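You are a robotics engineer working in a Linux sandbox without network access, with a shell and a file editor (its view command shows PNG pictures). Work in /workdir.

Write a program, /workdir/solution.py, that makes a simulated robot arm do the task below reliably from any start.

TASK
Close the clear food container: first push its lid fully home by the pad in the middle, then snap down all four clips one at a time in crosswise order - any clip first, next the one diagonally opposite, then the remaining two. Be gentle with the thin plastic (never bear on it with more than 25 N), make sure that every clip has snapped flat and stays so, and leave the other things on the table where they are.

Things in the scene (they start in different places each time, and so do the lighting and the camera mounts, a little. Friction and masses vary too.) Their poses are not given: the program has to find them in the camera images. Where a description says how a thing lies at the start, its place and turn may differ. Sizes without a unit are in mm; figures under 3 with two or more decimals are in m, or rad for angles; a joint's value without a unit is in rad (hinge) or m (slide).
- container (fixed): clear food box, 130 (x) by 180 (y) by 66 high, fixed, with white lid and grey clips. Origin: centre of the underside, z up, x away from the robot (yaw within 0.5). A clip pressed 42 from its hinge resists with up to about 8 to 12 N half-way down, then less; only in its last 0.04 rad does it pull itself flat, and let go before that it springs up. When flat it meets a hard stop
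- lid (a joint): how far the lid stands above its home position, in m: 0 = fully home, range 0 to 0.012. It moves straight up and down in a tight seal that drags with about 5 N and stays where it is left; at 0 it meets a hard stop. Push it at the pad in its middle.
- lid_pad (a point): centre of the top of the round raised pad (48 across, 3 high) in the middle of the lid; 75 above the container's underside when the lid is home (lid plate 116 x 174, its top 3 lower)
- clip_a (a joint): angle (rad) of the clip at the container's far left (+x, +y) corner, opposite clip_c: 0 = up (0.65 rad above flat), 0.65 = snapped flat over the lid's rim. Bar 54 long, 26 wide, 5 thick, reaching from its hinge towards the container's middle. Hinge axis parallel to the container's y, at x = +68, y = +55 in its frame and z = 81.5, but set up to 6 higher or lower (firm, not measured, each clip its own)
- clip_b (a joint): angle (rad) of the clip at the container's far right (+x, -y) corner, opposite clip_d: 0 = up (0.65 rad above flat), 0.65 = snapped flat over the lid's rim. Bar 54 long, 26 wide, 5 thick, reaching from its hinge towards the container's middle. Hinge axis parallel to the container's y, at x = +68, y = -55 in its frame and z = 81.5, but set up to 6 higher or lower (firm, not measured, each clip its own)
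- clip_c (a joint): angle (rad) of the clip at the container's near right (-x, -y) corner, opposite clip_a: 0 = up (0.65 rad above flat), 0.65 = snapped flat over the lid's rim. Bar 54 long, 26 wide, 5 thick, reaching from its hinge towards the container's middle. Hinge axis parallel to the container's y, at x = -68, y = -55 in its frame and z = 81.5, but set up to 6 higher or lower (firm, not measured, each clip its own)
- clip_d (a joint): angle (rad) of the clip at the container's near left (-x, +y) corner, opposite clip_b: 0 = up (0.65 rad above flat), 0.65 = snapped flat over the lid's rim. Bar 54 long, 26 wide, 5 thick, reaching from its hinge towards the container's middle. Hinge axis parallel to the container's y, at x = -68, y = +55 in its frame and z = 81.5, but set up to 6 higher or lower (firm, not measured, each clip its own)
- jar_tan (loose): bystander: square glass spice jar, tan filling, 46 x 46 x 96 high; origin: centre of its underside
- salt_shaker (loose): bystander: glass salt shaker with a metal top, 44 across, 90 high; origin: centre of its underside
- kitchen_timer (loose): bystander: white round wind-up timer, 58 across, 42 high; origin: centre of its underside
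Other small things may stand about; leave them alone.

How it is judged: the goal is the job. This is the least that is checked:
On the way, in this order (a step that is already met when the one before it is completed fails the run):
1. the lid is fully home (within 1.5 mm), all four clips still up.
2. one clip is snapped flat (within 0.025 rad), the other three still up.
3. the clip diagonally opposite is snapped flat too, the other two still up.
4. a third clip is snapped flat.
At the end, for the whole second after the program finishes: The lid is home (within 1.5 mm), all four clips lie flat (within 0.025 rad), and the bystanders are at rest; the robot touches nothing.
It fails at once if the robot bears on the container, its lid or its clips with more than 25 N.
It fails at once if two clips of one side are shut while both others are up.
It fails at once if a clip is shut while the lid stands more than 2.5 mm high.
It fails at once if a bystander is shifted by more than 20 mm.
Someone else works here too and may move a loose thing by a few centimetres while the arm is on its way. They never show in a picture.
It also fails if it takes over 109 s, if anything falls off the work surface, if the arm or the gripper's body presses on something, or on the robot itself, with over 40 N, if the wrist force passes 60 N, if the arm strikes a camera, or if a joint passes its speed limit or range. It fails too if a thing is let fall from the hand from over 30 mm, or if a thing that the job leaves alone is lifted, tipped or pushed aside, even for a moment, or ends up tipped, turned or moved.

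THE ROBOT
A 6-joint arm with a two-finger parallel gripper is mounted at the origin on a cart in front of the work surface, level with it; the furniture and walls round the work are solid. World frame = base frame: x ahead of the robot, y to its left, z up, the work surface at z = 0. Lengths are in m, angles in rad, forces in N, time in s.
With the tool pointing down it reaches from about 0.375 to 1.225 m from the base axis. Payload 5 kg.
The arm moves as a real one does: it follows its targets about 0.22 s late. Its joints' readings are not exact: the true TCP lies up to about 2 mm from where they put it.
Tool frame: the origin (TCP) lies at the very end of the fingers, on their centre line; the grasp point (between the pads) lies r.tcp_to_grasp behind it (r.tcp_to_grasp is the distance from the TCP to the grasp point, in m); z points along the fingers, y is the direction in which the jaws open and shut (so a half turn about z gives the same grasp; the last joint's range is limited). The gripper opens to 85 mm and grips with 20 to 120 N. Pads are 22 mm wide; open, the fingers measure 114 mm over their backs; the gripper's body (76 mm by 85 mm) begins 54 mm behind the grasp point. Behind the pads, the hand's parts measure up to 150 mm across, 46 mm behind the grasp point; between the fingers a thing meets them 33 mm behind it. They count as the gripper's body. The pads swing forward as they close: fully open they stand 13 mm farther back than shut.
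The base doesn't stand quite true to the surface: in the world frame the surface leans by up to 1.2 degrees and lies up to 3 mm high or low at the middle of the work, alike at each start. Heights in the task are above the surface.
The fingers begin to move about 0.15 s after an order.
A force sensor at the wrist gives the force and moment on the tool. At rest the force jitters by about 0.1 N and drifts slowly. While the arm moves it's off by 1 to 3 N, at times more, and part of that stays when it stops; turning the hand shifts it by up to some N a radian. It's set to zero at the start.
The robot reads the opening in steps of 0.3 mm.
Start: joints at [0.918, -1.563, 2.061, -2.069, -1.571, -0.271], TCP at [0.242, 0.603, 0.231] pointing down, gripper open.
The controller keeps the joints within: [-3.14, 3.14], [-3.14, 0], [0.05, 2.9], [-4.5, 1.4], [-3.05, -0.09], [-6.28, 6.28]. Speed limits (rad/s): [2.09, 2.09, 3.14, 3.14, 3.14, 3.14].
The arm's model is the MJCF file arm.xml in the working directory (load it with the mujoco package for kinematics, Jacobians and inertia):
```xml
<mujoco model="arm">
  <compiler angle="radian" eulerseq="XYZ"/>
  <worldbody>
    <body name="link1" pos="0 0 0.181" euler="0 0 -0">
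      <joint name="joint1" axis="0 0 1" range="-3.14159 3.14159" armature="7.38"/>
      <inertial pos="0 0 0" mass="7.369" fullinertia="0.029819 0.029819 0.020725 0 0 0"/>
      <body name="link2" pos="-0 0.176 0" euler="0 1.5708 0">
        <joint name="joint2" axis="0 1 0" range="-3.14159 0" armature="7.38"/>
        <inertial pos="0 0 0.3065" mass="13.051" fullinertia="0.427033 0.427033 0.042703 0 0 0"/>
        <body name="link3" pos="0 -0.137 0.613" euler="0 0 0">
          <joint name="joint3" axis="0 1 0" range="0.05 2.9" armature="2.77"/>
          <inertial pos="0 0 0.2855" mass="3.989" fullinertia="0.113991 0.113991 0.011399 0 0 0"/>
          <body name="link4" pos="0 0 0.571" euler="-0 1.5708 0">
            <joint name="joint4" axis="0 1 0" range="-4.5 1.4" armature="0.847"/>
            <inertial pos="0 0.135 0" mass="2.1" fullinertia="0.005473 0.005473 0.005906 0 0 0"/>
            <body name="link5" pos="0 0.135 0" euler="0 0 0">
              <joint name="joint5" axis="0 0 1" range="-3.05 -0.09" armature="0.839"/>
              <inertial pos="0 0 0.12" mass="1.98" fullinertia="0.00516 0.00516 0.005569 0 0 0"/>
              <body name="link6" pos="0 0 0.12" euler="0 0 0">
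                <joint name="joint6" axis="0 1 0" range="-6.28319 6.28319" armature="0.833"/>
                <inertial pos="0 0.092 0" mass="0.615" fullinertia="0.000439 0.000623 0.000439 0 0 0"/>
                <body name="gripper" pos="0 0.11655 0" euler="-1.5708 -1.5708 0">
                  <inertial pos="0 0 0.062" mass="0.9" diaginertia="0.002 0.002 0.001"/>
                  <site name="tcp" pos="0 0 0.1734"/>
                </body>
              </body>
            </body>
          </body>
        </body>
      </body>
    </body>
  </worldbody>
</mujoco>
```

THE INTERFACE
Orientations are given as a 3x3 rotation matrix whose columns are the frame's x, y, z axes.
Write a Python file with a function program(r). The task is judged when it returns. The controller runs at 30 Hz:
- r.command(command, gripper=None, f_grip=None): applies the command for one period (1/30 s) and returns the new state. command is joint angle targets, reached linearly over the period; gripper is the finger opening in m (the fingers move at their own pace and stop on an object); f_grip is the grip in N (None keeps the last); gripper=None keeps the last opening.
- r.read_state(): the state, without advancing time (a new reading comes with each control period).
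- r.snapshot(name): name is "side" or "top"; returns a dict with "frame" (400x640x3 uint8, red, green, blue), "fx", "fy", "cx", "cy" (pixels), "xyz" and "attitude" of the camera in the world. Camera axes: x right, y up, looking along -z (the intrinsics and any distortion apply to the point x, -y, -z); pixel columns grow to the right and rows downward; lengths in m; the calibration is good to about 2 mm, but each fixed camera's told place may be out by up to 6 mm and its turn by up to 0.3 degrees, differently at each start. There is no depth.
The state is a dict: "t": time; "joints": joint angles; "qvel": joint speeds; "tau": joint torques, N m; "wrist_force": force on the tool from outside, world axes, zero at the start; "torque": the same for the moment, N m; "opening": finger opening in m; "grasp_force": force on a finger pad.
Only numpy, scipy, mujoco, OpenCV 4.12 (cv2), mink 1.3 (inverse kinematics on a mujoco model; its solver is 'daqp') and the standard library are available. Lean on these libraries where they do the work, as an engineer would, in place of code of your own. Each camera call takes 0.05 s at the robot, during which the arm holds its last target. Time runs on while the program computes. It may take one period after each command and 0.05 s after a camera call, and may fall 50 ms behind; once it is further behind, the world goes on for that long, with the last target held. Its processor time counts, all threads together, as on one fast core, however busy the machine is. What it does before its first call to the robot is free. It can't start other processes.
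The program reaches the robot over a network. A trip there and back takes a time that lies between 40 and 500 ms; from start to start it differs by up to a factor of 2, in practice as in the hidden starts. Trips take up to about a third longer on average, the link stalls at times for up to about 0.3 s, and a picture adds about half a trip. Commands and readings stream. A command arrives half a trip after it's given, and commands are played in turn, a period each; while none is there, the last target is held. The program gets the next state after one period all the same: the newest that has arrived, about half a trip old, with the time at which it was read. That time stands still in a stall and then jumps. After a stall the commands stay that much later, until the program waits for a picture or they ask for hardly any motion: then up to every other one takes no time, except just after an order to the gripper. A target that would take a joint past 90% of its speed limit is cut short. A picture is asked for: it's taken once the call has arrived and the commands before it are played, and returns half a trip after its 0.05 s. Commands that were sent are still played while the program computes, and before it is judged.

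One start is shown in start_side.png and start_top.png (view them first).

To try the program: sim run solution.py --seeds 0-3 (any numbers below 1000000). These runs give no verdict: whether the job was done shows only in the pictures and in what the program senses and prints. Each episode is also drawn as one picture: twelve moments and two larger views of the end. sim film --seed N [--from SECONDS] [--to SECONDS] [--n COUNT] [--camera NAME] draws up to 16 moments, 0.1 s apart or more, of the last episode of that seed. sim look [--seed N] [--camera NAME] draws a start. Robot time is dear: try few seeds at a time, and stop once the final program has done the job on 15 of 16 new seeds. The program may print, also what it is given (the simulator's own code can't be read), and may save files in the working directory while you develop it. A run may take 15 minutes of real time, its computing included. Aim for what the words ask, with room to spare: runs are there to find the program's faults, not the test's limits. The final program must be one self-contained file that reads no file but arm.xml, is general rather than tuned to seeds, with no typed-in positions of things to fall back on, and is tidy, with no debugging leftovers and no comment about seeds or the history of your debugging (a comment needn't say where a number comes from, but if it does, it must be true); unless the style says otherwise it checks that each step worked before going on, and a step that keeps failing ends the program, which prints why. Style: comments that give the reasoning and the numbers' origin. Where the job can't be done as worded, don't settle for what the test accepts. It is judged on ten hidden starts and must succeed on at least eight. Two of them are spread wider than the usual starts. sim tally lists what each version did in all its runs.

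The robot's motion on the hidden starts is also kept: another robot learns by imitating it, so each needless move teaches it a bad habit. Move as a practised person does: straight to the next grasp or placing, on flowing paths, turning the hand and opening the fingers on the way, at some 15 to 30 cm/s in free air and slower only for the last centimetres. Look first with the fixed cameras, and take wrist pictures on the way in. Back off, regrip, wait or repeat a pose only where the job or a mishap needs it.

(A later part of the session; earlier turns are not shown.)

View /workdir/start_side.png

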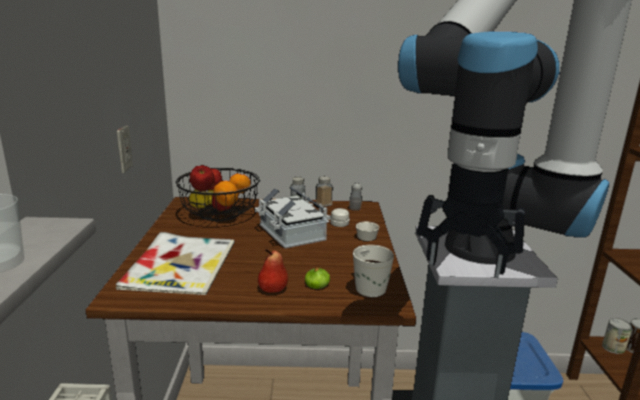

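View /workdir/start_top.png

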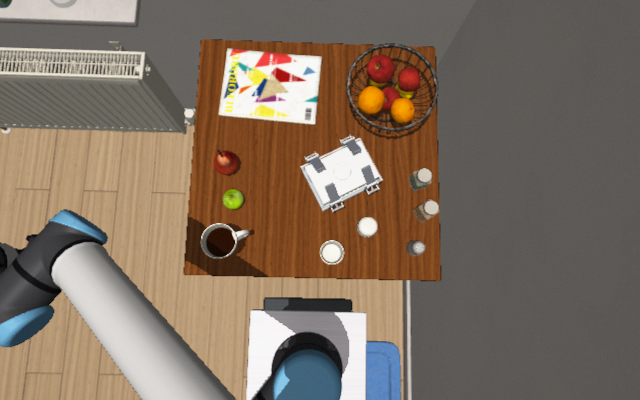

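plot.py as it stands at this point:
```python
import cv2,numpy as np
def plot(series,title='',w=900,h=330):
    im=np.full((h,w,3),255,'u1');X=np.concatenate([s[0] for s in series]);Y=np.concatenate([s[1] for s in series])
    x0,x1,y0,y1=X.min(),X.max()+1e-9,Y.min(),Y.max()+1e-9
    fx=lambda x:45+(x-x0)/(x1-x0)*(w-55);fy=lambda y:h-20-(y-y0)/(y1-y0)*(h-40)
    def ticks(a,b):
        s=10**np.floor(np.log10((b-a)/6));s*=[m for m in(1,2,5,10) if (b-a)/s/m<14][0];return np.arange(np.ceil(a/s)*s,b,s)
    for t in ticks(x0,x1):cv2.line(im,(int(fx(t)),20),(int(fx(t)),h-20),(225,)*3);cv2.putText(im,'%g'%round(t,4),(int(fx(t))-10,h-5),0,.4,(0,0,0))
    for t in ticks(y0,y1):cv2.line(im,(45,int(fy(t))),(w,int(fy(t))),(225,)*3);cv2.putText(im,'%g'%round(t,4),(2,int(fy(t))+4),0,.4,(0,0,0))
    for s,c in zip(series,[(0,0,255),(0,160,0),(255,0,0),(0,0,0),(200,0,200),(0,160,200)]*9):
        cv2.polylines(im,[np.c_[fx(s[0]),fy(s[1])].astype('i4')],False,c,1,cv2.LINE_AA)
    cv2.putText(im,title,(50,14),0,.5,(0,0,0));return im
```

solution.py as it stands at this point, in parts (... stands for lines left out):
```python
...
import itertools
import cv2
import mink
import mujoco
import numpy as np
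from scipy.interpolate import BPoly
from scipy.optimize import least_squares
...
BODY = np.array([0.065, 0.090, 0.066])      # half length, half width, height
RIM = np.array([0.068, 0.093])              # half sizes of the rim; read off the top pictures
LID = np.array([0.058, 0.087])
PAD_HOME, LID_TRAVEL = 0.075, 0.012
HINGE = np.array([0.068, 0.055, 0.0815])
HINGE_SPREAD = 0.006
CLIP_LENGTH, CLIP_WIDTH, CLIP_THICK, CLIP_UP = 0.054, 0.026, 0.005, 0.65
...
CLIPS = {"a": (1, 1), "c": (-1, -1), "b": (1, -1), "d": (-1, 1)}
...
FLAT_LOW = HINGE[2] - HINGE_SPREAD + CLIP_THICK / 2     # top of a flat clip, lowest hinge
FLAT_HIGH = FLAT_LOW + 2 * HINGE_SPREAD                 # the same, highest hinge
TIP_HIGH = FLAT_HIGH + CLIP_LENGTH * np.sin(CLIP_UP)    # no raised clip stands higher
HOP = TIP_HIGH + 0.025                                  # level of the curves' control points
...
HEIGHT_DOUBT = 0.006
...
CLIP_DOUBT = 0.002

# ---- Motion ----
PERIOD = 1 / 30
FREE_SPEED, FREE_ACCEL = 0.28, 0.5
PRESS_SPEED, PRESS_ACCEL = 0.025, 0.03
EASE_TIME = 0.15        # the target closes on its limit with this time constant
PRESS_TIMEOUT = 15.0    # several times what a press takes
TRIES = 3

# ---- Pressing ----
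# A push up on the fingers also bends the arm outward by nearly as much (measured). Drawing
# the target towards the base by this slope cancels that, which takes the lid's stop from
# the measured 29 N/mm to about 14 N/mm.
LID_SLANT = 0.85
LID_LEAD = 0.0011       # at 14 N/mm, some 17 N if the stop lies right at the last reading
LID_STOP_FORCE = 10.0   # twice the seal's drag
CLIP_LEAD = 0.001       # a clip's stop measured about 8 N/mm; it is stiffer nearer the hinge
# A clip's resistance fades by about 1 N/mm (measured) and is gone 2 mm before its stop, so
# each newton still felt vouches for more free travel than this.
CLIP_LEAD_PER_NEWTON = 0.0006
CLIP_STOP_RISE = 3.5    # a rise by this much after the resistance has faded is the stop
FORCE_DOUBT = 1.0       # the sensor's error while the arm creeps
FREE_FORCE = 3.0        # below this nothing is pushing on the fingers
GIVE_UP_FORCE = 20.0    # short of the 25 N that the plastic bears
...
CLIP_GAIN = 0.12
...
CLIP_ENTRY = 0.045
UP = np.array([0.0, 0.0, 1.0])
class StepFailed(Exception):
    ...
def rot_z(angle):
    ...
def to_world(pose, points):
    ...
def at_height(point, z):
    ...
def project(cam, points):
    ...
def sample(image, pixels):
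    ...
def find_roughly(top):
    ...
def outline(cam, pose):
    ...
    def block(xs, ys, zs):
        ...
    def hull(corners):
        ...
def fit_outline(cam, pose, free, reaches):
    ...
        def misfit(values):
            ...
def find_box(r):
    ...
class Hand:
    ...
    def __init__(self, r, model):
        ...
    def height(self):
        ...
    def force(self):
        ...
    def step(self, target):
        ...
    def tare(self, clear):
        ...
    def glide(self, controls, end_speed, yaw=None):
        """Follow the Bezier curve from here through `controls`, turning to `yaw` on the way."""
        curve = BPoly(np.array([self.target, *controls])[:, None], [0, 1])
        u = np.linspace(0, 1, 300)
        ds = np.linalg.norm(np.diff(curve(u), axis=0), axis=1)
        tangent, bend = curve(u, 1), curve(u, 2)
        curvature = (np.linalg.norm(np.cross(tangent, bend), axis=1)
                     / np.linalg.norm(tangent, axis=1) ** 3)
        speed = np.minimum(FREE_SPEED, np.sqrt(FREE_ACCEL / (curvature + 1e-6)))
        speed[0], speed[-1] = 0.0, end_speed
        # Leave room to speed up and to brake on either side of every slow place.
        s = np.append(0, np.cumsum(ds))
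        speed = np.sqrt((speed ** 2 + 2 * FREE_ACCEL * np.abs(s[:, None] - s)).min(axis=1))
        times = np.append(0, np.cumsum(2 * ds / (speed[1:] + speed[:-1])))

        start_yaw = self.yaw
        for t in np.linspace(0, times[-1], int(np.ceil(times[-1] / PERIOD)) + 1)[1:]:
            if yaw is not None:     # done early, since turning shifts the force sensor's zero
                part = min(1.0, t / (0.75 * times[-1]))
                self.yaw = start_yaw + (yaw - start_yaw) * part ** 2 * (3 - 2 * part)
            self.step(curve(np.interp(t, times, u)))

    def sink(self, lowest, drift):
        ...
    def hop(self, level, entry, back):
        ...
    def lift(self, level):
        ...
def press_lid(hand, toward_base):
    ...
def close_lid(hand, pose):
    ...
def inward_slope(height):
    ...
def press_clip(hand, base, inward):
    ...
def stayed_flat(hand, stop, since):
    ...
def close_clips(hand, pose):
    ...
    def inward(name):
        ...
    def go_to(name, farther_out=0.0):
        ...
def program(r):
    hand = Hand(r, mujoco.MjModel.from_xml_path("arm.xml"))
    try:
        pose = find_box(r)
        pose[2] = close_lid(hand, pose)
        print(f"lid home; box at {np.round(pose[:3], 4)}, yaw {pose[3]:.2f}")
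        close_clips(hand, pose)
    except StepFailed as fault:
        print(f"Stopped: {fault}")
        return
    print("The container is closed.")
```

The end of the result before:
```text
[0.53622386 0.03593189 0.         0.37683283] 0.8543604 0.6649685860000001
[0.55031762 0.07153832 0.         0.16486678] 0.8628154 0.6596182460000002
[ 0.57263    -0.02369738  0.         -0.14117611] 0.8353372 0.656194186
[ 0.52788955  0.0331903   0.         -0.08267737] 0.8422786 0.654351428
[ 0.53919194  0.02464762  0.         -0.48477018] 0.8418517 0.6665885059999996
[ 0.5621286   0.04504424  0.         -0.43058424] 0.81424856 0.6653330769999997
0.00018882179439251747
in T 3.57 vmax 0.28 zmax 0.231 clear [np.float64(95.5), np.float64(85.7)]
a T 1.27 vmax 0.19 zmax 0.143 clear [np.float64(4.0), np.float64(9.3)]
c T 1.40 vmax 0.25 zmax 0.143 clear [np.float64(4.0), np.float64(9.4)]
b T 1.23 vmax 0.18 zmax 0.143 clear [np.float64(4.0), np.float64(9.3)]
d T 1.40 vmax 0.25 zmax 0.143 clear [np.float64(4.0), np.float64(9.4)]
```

```bash
cd /workdir; cat > pr.py <<'E'
import pickle,glob,os,sys;from plot import *;from solution import rot_z,project
fs=sorted(glob.glob('data/r_*.pkl'),key=os.path.getmtime)[-int(sys.argv[1]):]
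C=[];E=[]
for f in fs:
    d=pickle.load(open(f,'rb'));L=d['log'];t=np.arange(len(L))/30;p=d['pose'];F=L[:,7:10]@rot_z(p[3])
    v=np.minimum(30,np.abs(np.gradient(L[:,3]))*30e3)
    C.append(np.hstack([plot([(t,F[:,i]) for i in range(3)]+[(t,np.linalg.norm(F,axis=1))],'F %s'%p.round(3),w=1100,h=300),plot([(t,np.minimum(L[:,3]*1e3,130)),(t,np.minimum(130,L[:,6]*1e3)),(t,v+40)],'z, v+40',w=800,h=300)]))
    c=d['end'];u,v=project(c,p[:3]+[0,0,.08]).astype(int)-48
    E.append(cv2.resize(c['frame'][v:v+96,u:u+96,::-1],None,fx=4.9,fy=4.9,interpolation=cv2.INTER_CUBIC))
cv2.imwrite('m_t.png',np.vstack(C[:6]))
while len(E)%4:E.append(E[0]*0)
cv2.imwrite('m_e.png',np.vstack([np.hstack(E[i:i+4]) for i in range(0,len(E),4)]))
E
cat solution.py dev_tail.py > dev.py; sim run dev.py --seeds 0-3; python pr.py 4
```

View /workdir/m_t.png

View /workdir/m_e.png

```text
seed 0: ran (42.22 s, 0.25 s of it while the program computed)
  peaks (forces smoothed over 0.04 s; joint_speed as a share of its limit): {'wrist_N': 12.05, 'joint_speed': 0.28}
  printed:
    lid home; box at [ 0.5726 -0.0236 -0.0015], yaw -0.14
       lift 6 [-0.2  0.6 -0.9]
    clip a snapped flat, 90.2 mm up
       lift 4 [ 0.1 -0.3 -0.9]
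    clip c snapped flat, 85.9 mm up
       lift 5 [ 0.5 -0.1 -0.3]
    clip b snapped flat, 84.9 mm up
       lift 6 [-0.1  0.  -1.3]
    clip d snapped flat, 85.4 mm up
    The container is closed.
seed 1: ran (39.65 s, 0.26 s of it while the program computed)
  peaks (forces smoothed over 0.04 s; joint_speed as a share of its limit): {'wrist_N': 11.73, 'joint_speed': 0.28}
  printed:
    lid home; box at [ 0.5362  0.0359 -0.0009], yaw 0.38
       lift 6 [-0.2 -0.6 -1.1]
    clip a snapped flat, 84.2 mm up
       lift 5 [ 0.4  0.4 -0.7]
    clip c snapped flat, 82.2 mm up
       lift 6 [-0.2 -0.   0.2]
    clip b snapped flat, 88.0 mm up
       lift 4 [ 1.   0.1 -0.2]
    clip d snapped flat, 85.0 mm up
    The container is closed.
seed 2: ran (42.73 s, 0.26 s of it while the program computed)
  peaks (forces smoothed over 0.04 s; joint_speed as a share of its limit): {'wrist_N': 13.38, 'joint_speed': 0.28}
  printed:
    lid home; box at [ 0.528   0.0332 -0.0011], yaw -0.08
       lift 6 [-0.1  0.7 -1.2]
    clip a snapped flat, 88.1 mm up
       lift 6 [ 0.3 -0.  -0.6]
    clip c snapped flat, 77.6 mm up
       lift 6 [-0.4 -0.1 -0.4]
    clip b snapped flat, 79.9 mm up
       lift 5 [ 0.1  0.  -1.2]
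    clip d snapped flat, 82.0 mm up
    The container is closed.
seed 3: ran (41.0 s, 0.26 s of it while the program computed)
  peaks (forces smoothed over 0.04 s; joint_speed as a share of its limit): {'wrist_N': 12.67, 'joint_speed': 0.27}
  printed:
    lid home; box at [ 5.502e-01  7.150e-02 -3.000e-04], yaw 0.17
       lift 6 [-0.1 -0.5 -0.5]
    clip a snapped flat, 84.4 mm up
       lift 4 [ 0.2  0.3 -0.3]
    clip c snapped flat, 79.1 mm up
       lift 6 [-0.3 -0.4 -0.1]
    clip b snapped flat, 83.5 mm up
       lift 5 [-0.9 -0.5 -0.6]
    clip d snapped flat, 87.5 mm up
    The container is closed.
seed 0 drawn, picture: /workdir/pics/film_12_0.png
seed 1 drawn, picture: /workdir/pics/film_12_1.png
seed 2 drawn, picture: /workdir/pics/film_12_2.png
seed 3 drawn, picture: /workdir/pics/film_12_3.png
4 run
```

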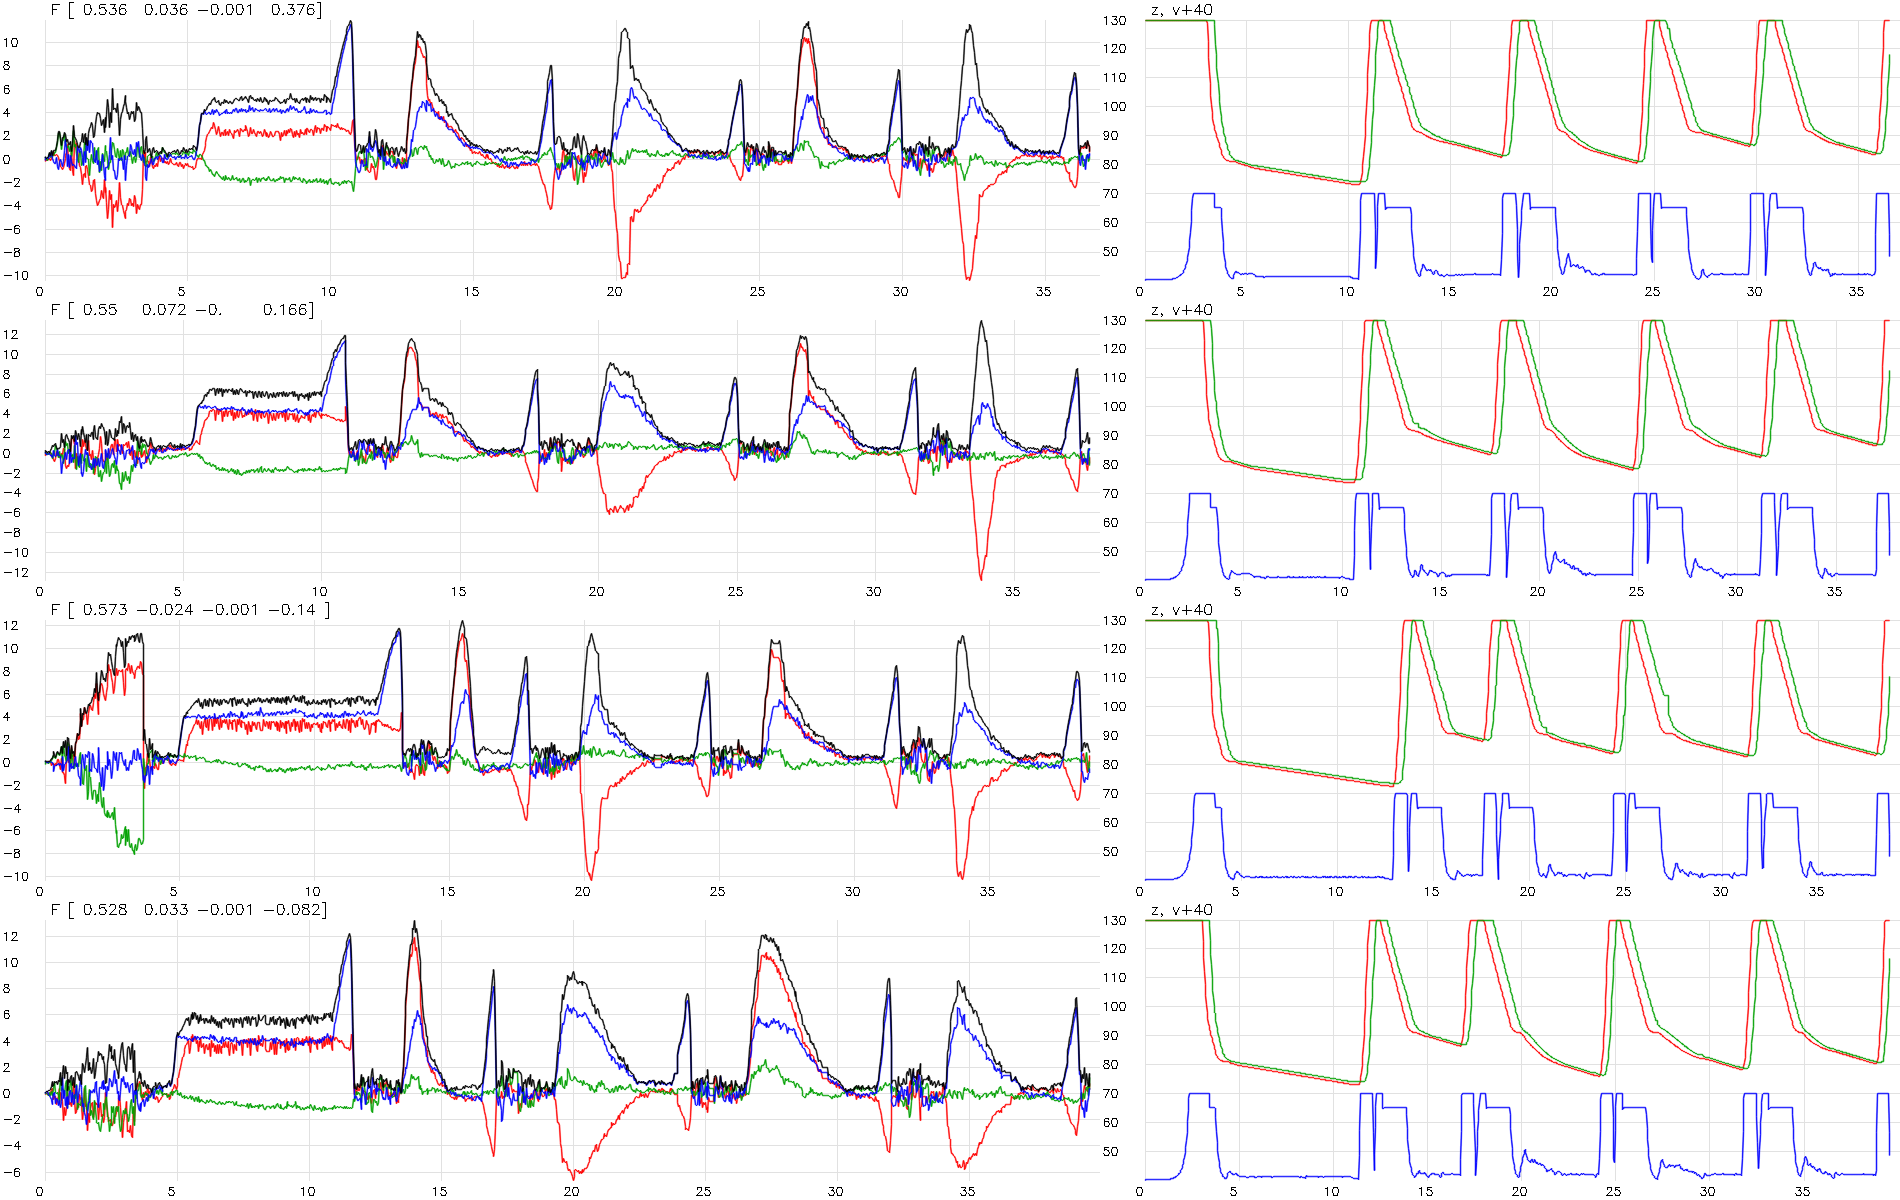

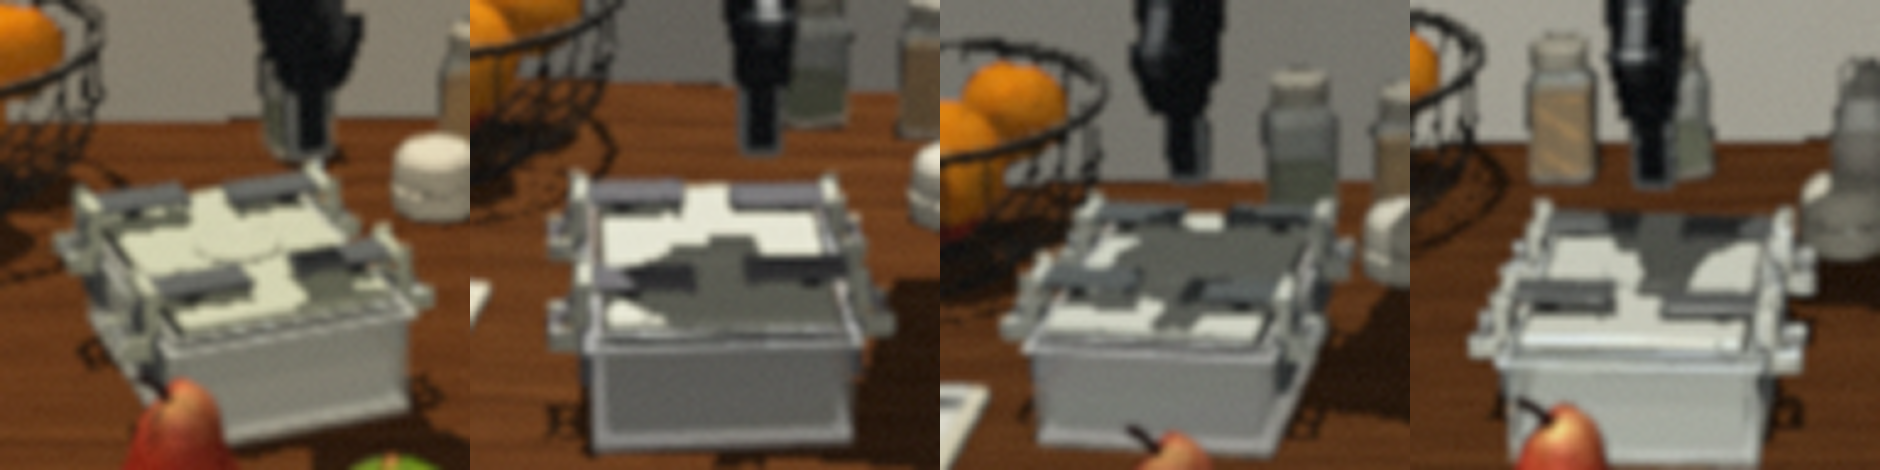

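```bash
cd /workdir; python - <<'E'
s=open('solution.py').read()
s=s.replace("LID_LEAD = 0.0011       # at 14 N/mm, some 17 N if the stop lies right at the last reading","LID_LEAD = 0.0014       # at 14 N/mm, some 20 N if the stop lies right at the last reading")
s=s.replace("CLIP_LEAD = 0.001       #","CLIP_LEAD = 0.0013      #")
s=s.replace("PRESS_TIMEOUT = 15.0    # several times what a press takes","PRESS_TIMEOUT = 20.0    # several times what a press takes")
s=s.replace("""print(f"lid home; box at {np.round(pose[:3], 4)}, yaw {pose[3]:.2f}")""","""print("lid home; box at x {:.3f}, y {:.3f}, z {:.4f}, yaw {:.2f}".format(*pose))""")
open('solution.py','w').write(s)
E
cat solution.py dev_tail.py > dev.py
for k in 1 2; do cp dev.py st$k.py; done; cp dev.py st3.py
echo '
_fb=find_box
def find_box(r): return _fb(r)+[.009,.008,0,0]' >> st1.py
echo '
_fb=find_box
def find_box(r): return _fb(r)+[-.009,-.008,0,0]' >> st2.py
cat >> st3.py <<'E'
_pc=press_clip;_n=[0]
def press_clip(h,base,inw):
    _n[0]+=1
    if _n[0] in(1,5):
        while h.target[2]>base+.0925: h.tare(base+.125);h.sink(base+.092,inward_slope(h.target[2]-base)*inw)
        for _ in range(20):h.step(h.target)
        return h.height
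    return _pc(h,base,inw)
E
sim run st1.py --seeds 4; sim run st2.py --seeds 5;  sim run st3.py --seeds 3; python pr.py 3
```

View /workdir/m_t.png

```text
seed 4: ran (39.7 s, 0.26 s of it while the program computed)
  peaks (forces smoothed over 0.04 s; joint_speed as a share of its limit): {'wrist_N': 13.51, 'joint_speed': 0.45}
  printed:
    lid home; box at x 0.571, y 0.053, z -0.0004, yaw -0.43
       lift 5 [-0.2 -0.2 -1.2]
    clip a snapped flat, 83.7 mm up
       lift 5 [-0.9  0.5 -1.2]
    clip c snapped flat, 79.1 mm up
       lift 6 [-0.1 -0.5 -1. ]
    clip b snapped flat, 86.9 mm up
       lift 3 [ 0.2 -0.3  0.6]
    clip d snapped flat, 89.5 mm up
    The container is closed.
seed 4 drawn, picture: /workdir/pics/film_13_4.png
1 run
seed 5: ran (40.25 s, 0.27 s of it while the program computed)
  peaks (forces smoothed over 0.04 s; joint_speed as a share of its limit): {'wrist_N': 13.87, 'joint_speed': 0.45}
  printed:
    lid home; box at x 0.530, y 0.017, z -0.0013, yaw -0.48
       lift 6 [-0.7 -0.  -1.1]
    clip a snapped flat, 83.8 mm up
       lift 5 [-0.2  0.3 -0.6]
    clip c snapped flat, 77.8 mm up
       lift 5 [-0.6 -0.1 -0.3]
    clip b snapped flat, 82.0 mm up
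       lift 6 [-0.6 -0.3 -1. ]
    clip d snapped flat, 79.6 mm up
    The container is closed.
seed 5 drawn, picture: /workdir/pics/film_14_5.png
1 run
seed 3: ran (45.09 s, 0.26 s of it while the program computed)
  peaks (forces smoothed over 0.04 s; joint_speed as a share of its limit): {'wrist_N': 13.51, 'joint_speed': 0.27}
  printed:
    /workdir/st3.py:268: RuntimeWarning: invalid value encountered in divide
      curvature = (np.linalg.norm(np.cross(tangent, bend), axis=1)
    lid home; box at x 0.550, y 0.072, z -0.0003, yaw 0.17
       lift 7 [4.5 0.4 4.1]
    clip a, try 1: it sprang up again
       lift 5 [-0.1  0.3 -0.4]
    clip a snapped flat, 84.5 mm up
       lift 5 [ 0.2 -0.2 -0.7]
    clip c snapped flat, 79.0 mm up
       lift 5 [-0.2 -0.6 -0.7]
    clip b snapped flat, 83.5 mm up
       lift 6 [-4.1 -1.6  4.2]
    clip d, try 1: it sprang up again
       lift 5 [ 0.3  0.4 -1.1]
    clip d snapped flat, 87.4 mm up
    The container is closed.
seed 3 drawn, picture: /workdir/pics/film_15_3.png
1 run
```

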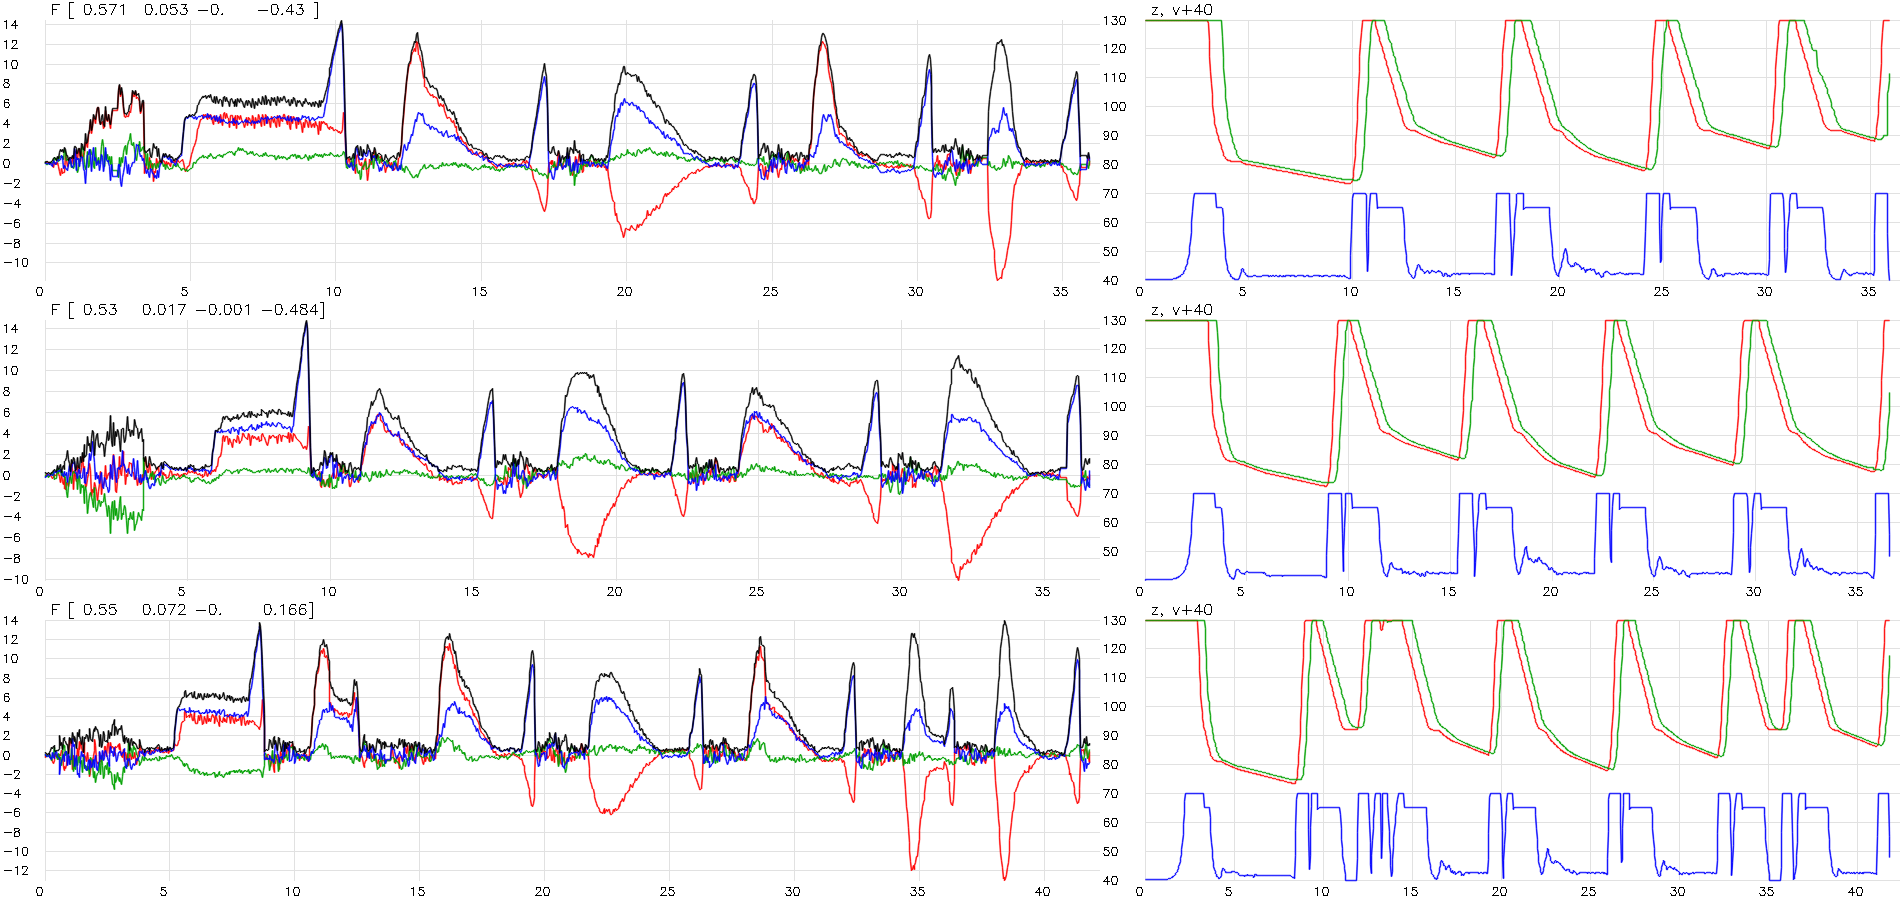

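```bash
cd /workdir; python - <<'E'
s=open('solution.py').read()
s=s.replace("/ np.linalg.norm(tangent, axis=1) ** 3)","/ (np.linalg.norm(tangent, axis=1) ** 3 + 1e-12))")
open('solution.py','w').write(s)
E
sim run solution.py --seeds 100-107
```

```text
seed 100: ran (35.64 s, 0.27 s of it while the program computed)
  peaks (forces smoothed over 0.04 s; joint_speed as a share of its limit): {'wrist_N': 14.24, 'joint_speed': 0.38}
  printed:
    lid home; box at x 0.537, y 0.026, z -0.0011, yaw -0.80
    clip a snapped flat, 86.3 mm up
    clip c snapped flat, 88.2 mm up
    clip b snapped flat, 86.7 mm up
    clip d snapped flat, 87.4 mm up
    The container is closed.
seed 101: ran (30.16 s, 0.28 s of it while the program computed)
  peaks (forces smoothed over 0.04 s; joint_speed as a share of its limit): {'wrist_N': 13.29, 'joint_speed': 0.25}
  printed:
    lid home; box at x 0.560, y 0.133, z 0.0007, yaw 0.56
    clip a snapped flat, 90.2 mm up
    clip c snapped flat, 81.7 mm up
    clip b snapped flat, 88.7 mm up
    clip d snapped flat, 89.9 mm up
    The container is closed.
seed 102: ran (32.21 s, 0.28 s of it while the program computed)
  peaks (forces smoothed over 0.04 s; joint_speed as a share of its limit): {'wrist_N': 14.27, 'joint_speed': 0.28}
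  printed:
    lid home; box at x 0.513, y 0.072, z -0.0006, yaw 0.20
    clip a snapped flat, 84.8 mm up
    clip c snapped flat, 83.8 mm up
    clip b snapped flat, 88.5 mm up
    clip d snapped flat, 90.5 mm up
    The container is closed.
seed 103: ran (36.87 s, 0.26 s of it while the program computed)
  peaks (forces smoothed over 0.04 s; joint_speed as a share of its limit): {'wrist_N': 13.82, 'joint_speed': 0.28}
  printed:
    lid home; box at x 0.548, y -0.032, z -0.0018, yaw 0.09
    clip a snapped flat, 80.4 mm up
    clip c snapped flat, 85.0 mm up
    clip b snapped flat, 81.1 mm up
    clip d snapped flat, 87.1 mm up
    The container is closed.
seed 104: ran (33.43 s, 0.26 s of it while the program computed)
  peaks (forces smoothed over 0.04 s; joint_speed as a share of its limit): {'wrist_N': 13.53, 'joint_speed': 0.26}
  printed:
    lid home; box at x 0.542, y 0.128, z 0.0005, yaw -0.02
    clip a snapped flat, 88.2 mm up
    clip c snapped flat, 82.2 mm up
    clip b snapped flat, 86.3 mm up
    clip d snapped flat, 86.6 mm up
    The container is closed.
seed 105: ran (36.02 s, 0.27 s of it while the program computed)
  peaks (forces smoothed over 0.04 s; joint_speed as a share of its limit): {'wrist_N': 14.36, 'joint_speed': 0.28}
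  printed:
    lid home; box at x 0.510, y 0.068, z -0.0007, yaw 0.07
    clip a snapped flat, 81.8 mm up
    clip c snapped flat, 83.4 mm up
    clip b snapped flat, 88.2 mm up
    clip d snapped flat, 86.0 mm up
    The container is closed.
seed 106: ran (40.36 s, 0.28 s of it while the program computed)
  peaks (forces smoothed over 0.04 s; joint_speed as a share of its limit): {'wrist_N': 14.01, 'joint_speed': 0.27}
  printed:
    lid home; box at x 0.549, y 0.053, z -0.0006, yaw -0.16
    clip a snapped flat, 80.9 mm up
    clip c snapped flat, 79.5 mm up
    clip b snapped flat, 81.3 mm up
    clip d snapped flat, 82.8 mm up
    The container is closed.
seed 107: ran (36.96 s, 0.28 s of it while the program computed)
  peaks (forces smoothed over 0.04 s; joint_speed as a share of its limit): {'wrist_N': 13.99, 'joint_speed': 0.3}
  printed:
    lid home; box at x 0.512, y -0.025, z -0.0021, yaw 0.25
    clip a snapped flat, 80.1 mm up
    clip c snapped flat, 89.1 mm up
    clip b snapped flat, 82.8 mm up
    clip d snapped flat, 80.5 mm up
    The container is closed.
seed 100 drawn, picture: /workdir/pics/film_23_100.png
seed 101 drawn, picture: /workdir/pics/film_23_101.png
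seed 102 drawn, picture: /workdir/pics/film_23_102.png
seed 103 drawn, picture: /workdir/pics/film_23_103.png
seed 104 drawn, picture: /workdir/pics/film_23_104.png
seed 105 drawn, picture: /workdir/pics/film_23_105.png
seed 106 drawn, picture: /workdir/pics/film_23_106.png
seed 107 drawn, picture: /workdir/pics/film_23_107.png
8 run
```

```bash
cd /workdir; sim run solution.py --seeds 108-115 | grep -v drawn; python - <<'E'
import cv2,glob,numpy as np
T=[]
for s in range(100,116):
    im=cv2.imread(glob.glob(f'pics/film_*_{s}.png')[0])
    c=cv2.resize(im[830:1000,770:980],None,fx=2.3,fy=2.3,interpolation=cv2.INTER_CUBIC);cv2.putText(c,str(s),(5,20),0,.7,(0,255,255),2);T.append(c)
cv2.imwrite('m_e.png',np.vstack([np.hstack(T[i:i+4]) for i in range(0,16,4)]))
E
```

View /workdir/m_e.png

View /workdir/pics/film_23_101.png

```text
seed 108: ran (38.38 s, 0.27 s of it while the program computed)
  peaks (forces smoothed over 0.04 s; joint_speed as a share of its limit): {'wrist_N': 14.4, 'joint_speed': 0.26}
  printed:
    lid home; box at x 0.530, y 0.122, z 0.0003, yaw 0.07
    clip a snapped flat, 80.2 mm up
    clip c snapped flat, 87.9 mm up
    clip b snapped flat, 83.4 mm up
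    clip d snapped flat, 84.0 mm up
    The container is closed.
seed 109: ran (37.83 s, 0.26 s of it while the program computed)
  peaks (forces smoothed over 0.04 s; joint_speed as a share of its limit): {'wrist_N': 14.03, 'joint_speed': 0.29}
  printed:
    lid home; box at x 0.510, y 0.036, z -0.0012, yaw -0.26
    clip a snapped flat, 81.5 mm up
    clip c snapped flat, 83.2 mm up
    clip b snapped flat, 79.1 mm up
    clip d snapped flat, 85.5 mm up
    The container is closed.
seed 110: ran (34.58 s, 0.28 s of it while the program computed)
  peaks (forces smoothed over 0.04 s; joint_speed as a share of its limit): {'wrist_N': 13.49, 'joint_speed': 0.27}
  printed:
    lid home; box at x 0.532, y 0.075, z -0.0004, yaw 0.12
    clip a snapped flat, 89.7 mm up
    clip c snapped flat, 85.6 mm up
    clip b snapped flat, 78.4 mm up
    clip d snapped flat, 79.9 mm up
    The container is closed.
seed 111: ran (36.8 s, 0.27 s of it while the program computed)
  peaks (forces smoothed over 0.04 s; joint_speed as a share of its limit): {'wrist_N': 14.3, 'joint_speed': 0.29}
  printed:
    lid home; box at x 0.525, y -0.007, z -0.0017, yaw -0.03
    clip a snapped flat, 80.5 mm up
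    clip c snapped flat, 88.8 mm up
    clip b snapped flat, 87.2 mm up
    clip d snapped flat, 81.7 mm up
    The container is closed.
seed 112: ran (37.06 s, 0.25 s of it while the program computed)
  peaks (forces smoothed over 0.04 s; joint_speed as a share of its limit): {'wrist_N': 14.16, 'joint_speed': 0.48}
  printed:
    lid home; box at x 0.504, y 0.103, z -0.0002, yaw -0.45
    clip a snapped flat, 85.2 mm up
    clip c snapped flat, 80.4 mm up
    clip b snapped flat, 87.1 mm up
    clip d snapped flat, 82.9 mm up
    The container is closed.
seed 113: ran (38.31 s, 0.24 s of it while the program computed)
  peaks (forces smoothed over 0.04 s; joint_speed as a share of its limit): {'wrist_N': 14.24, 'joint_speed': 0.28}
  printed:
    lid home; box at x 0.548, y -0.011, z -0.0015, yaw 0.49
    clip a snapped flat, 91.2 mm up
    clip c snapped flat, 79.1 mm up
    clip b snapped flat, 84.1 mm up
    clip d snapped flat, 78.6 mm up
    The container is closed.
seed 114: ran (38.3 s, 0.28 s of it while the program computed)
  peaks (forces smoothed over 0.04 s; joint_speed as a share of its limit): {'wrist_N': 14.59, 'joint_speed': 0.31}
  printed:
    lid home; box at x 0.509, y -0.116, z -0.0034, yaw 0.01
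    clip a snapped flat, 86.8 mm up
    clip c snapped flat, 83.4 mm up
    clip b snapped flat, 82.7 mm up
    clip d snapped flat, 89.5 mm up
    The container is closed.
seed 115: ran (36.72 s, 0.25 s of it while the program computed)
  peaks (forces smoothed over 0.04 s; joint_speed as a share of its limit): {'wrist_N': 13.58, 'joint_speed': 0.28}
  printed:
    lid home; box at x 0.552, y -0.022, z -0.0016, yaw 0.33
    clip a snapped flat, 80.5 mm up
    clip c snapped flat, 82.2 mm up
    clip b snapped flat, 85.4 mm up
    clip d snapped flat, 81.1 mm up
    The container is closed.
8 run
```

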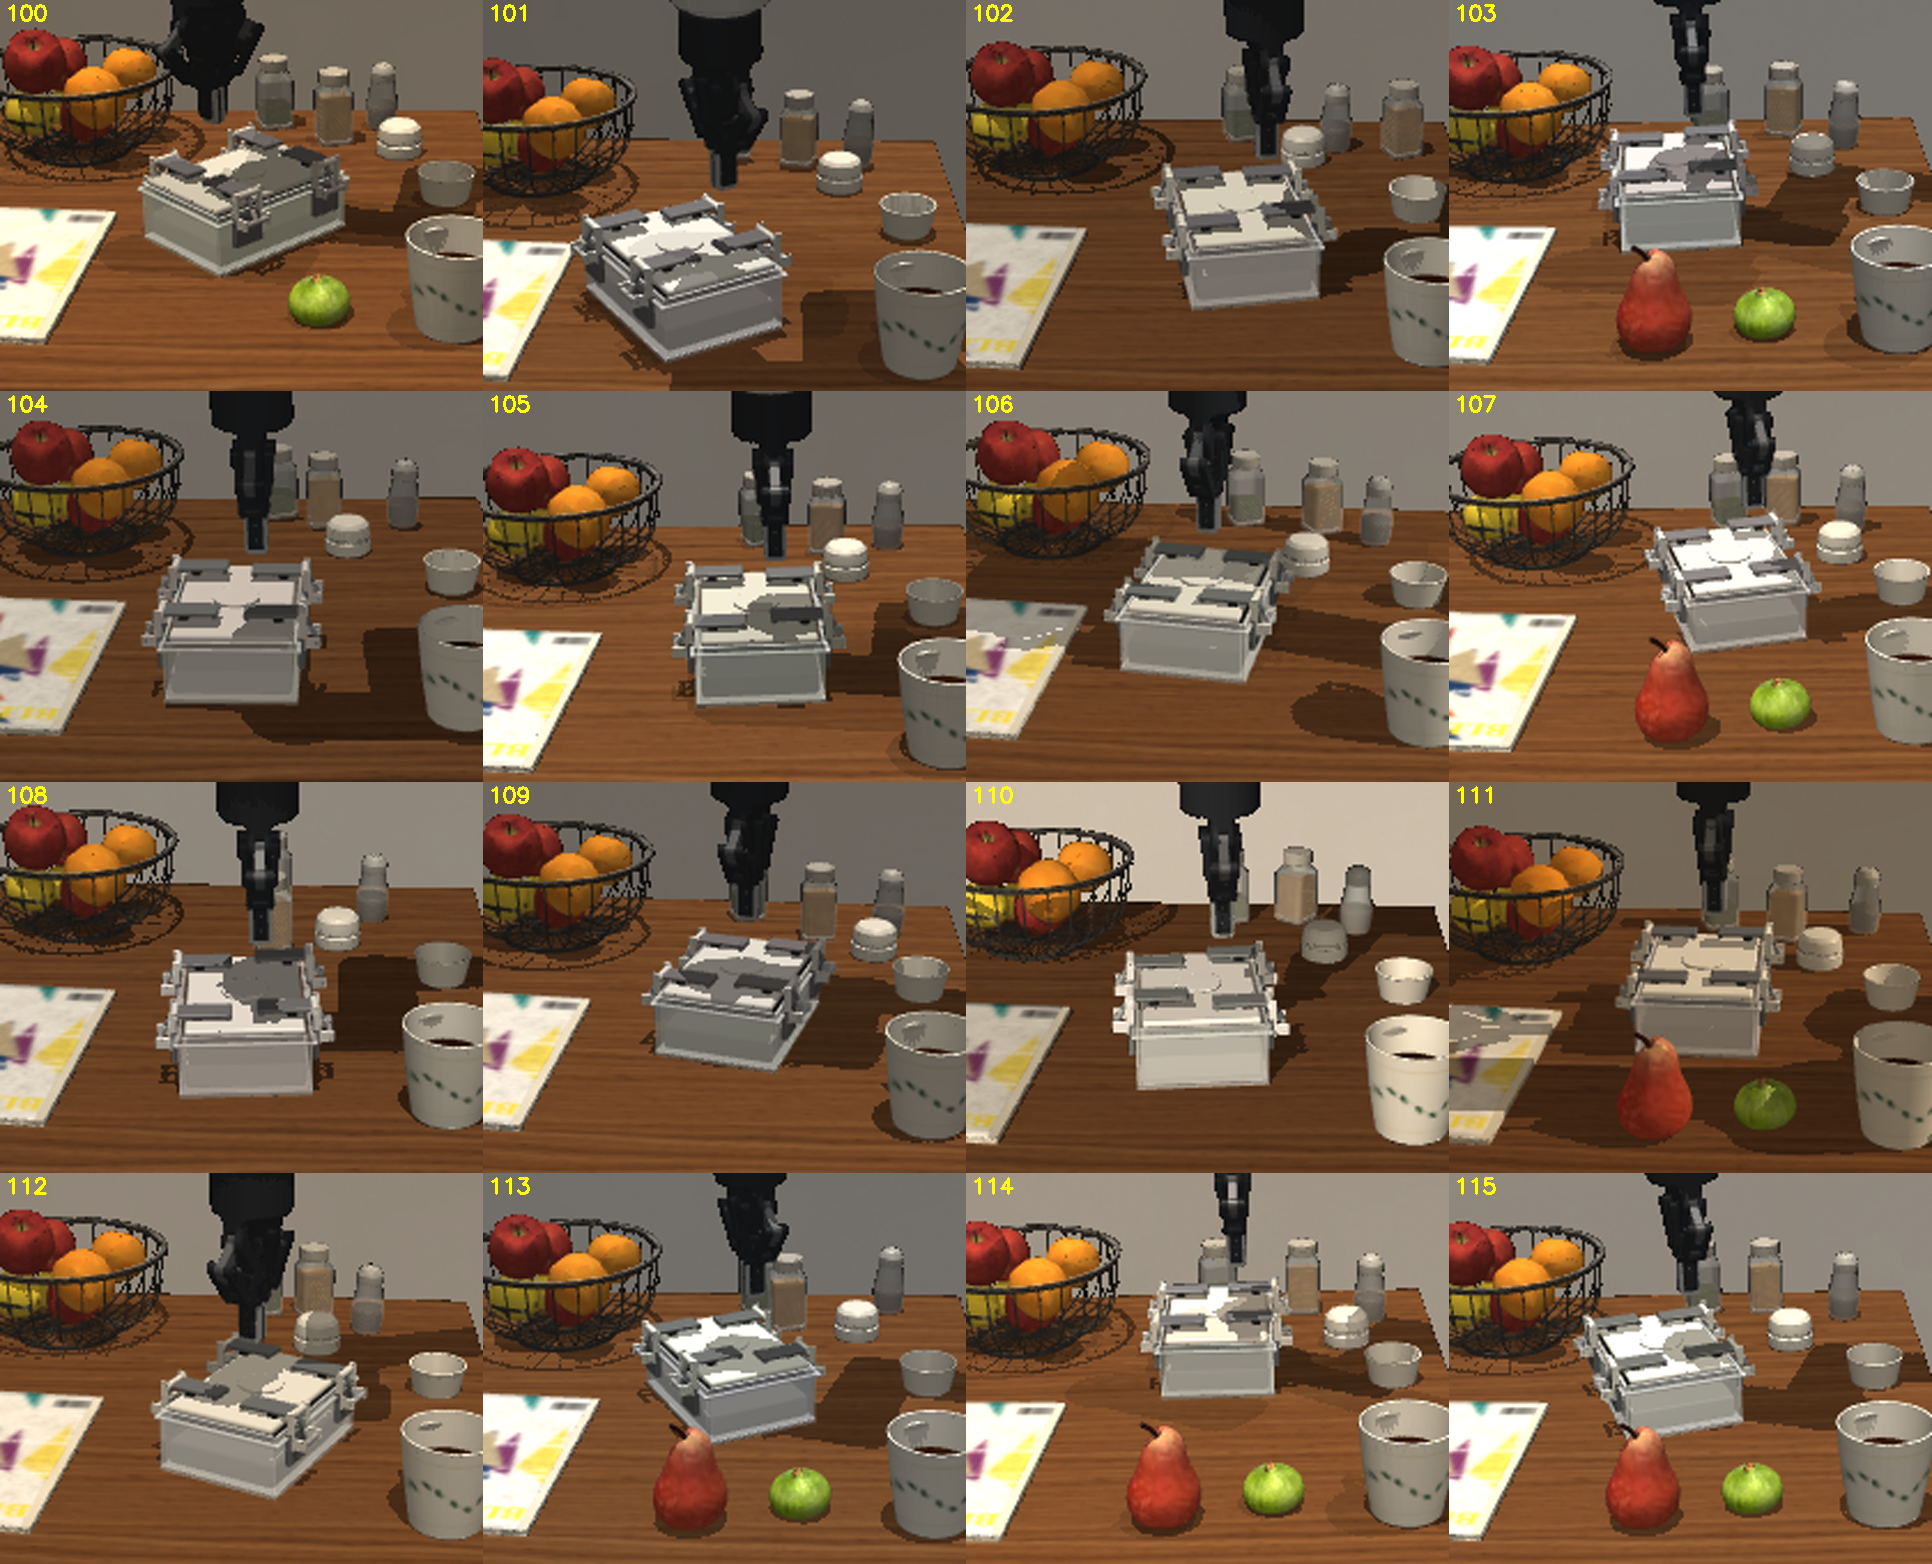

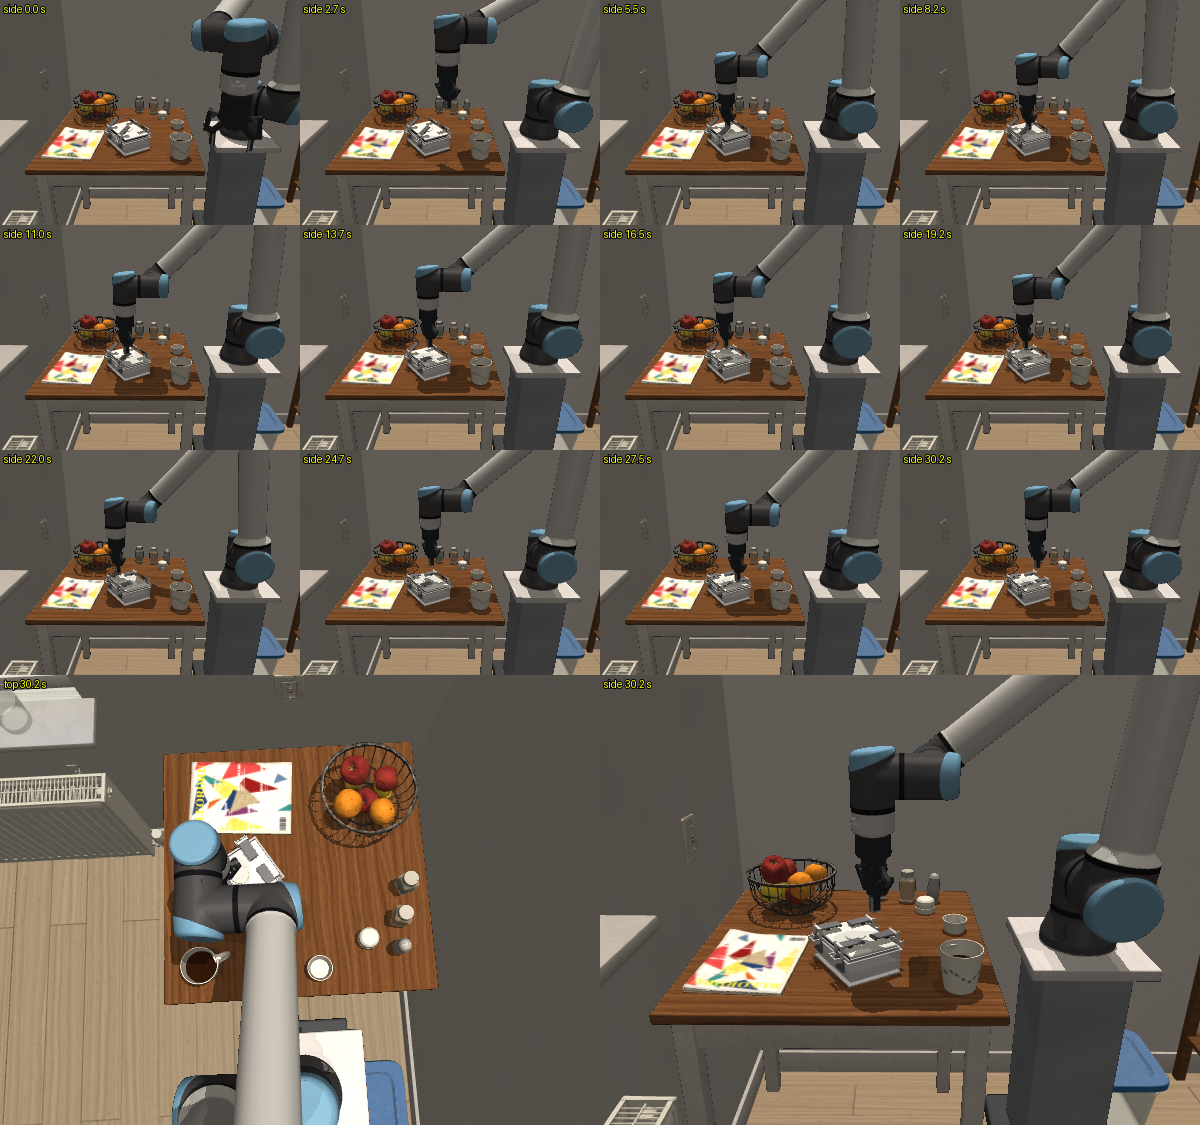

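```bash
cd /workdir; sim tally; rm -rf data __pycache__ grab.py view.py rect.py vis.py tv.py probe*.py pp.py pq.py pr.py plot.py dev*.py st?.py offline.py m_*.png r0.png; ls
```

```text
version 1, grab.py: 6 runs, on seeds 0-5; peak wrist force 0 N, highest fall 0 mm, largest shift of a thing to be left alone 0 mm
version 2, probe.py: 2 runs, on seeds 0-1; peak wrist force 33 N, highest fall 0 mm, largest shift of a thing to be left alone 0 mm
version 3, dev.py: 4 runs, on seeds 0-3; peak wrist force 13 N, highest fall 0 mm, largest shift of a thing to be left alone 0 mm
version 4, st1.py: 1 runs, on seeds 4; peak wrist force 14 N, highest fall 0 mm, largest shift of a thing to be left alone 0 mm
version 5, st2.py: 1 runs, on seeds 5; peak wrist force 14 N, highest fall 0 mm, largest shift of a thing to be left alone 0 mm
version 6, st3.py: 1 runs, on seeds 3; peak wrist force 14 N, highest fall 0 mm, largest shift of a thing to be left alone 0 mm
version 7, solution.py as it stands: 16 runs, on seeds 100-115; peak wrist force 15 N, highest fall 0 mm, largest shift of a thing to be left alone 0 mm
arm.xml
pics
solution.py
start_side.png
start_top.png
```

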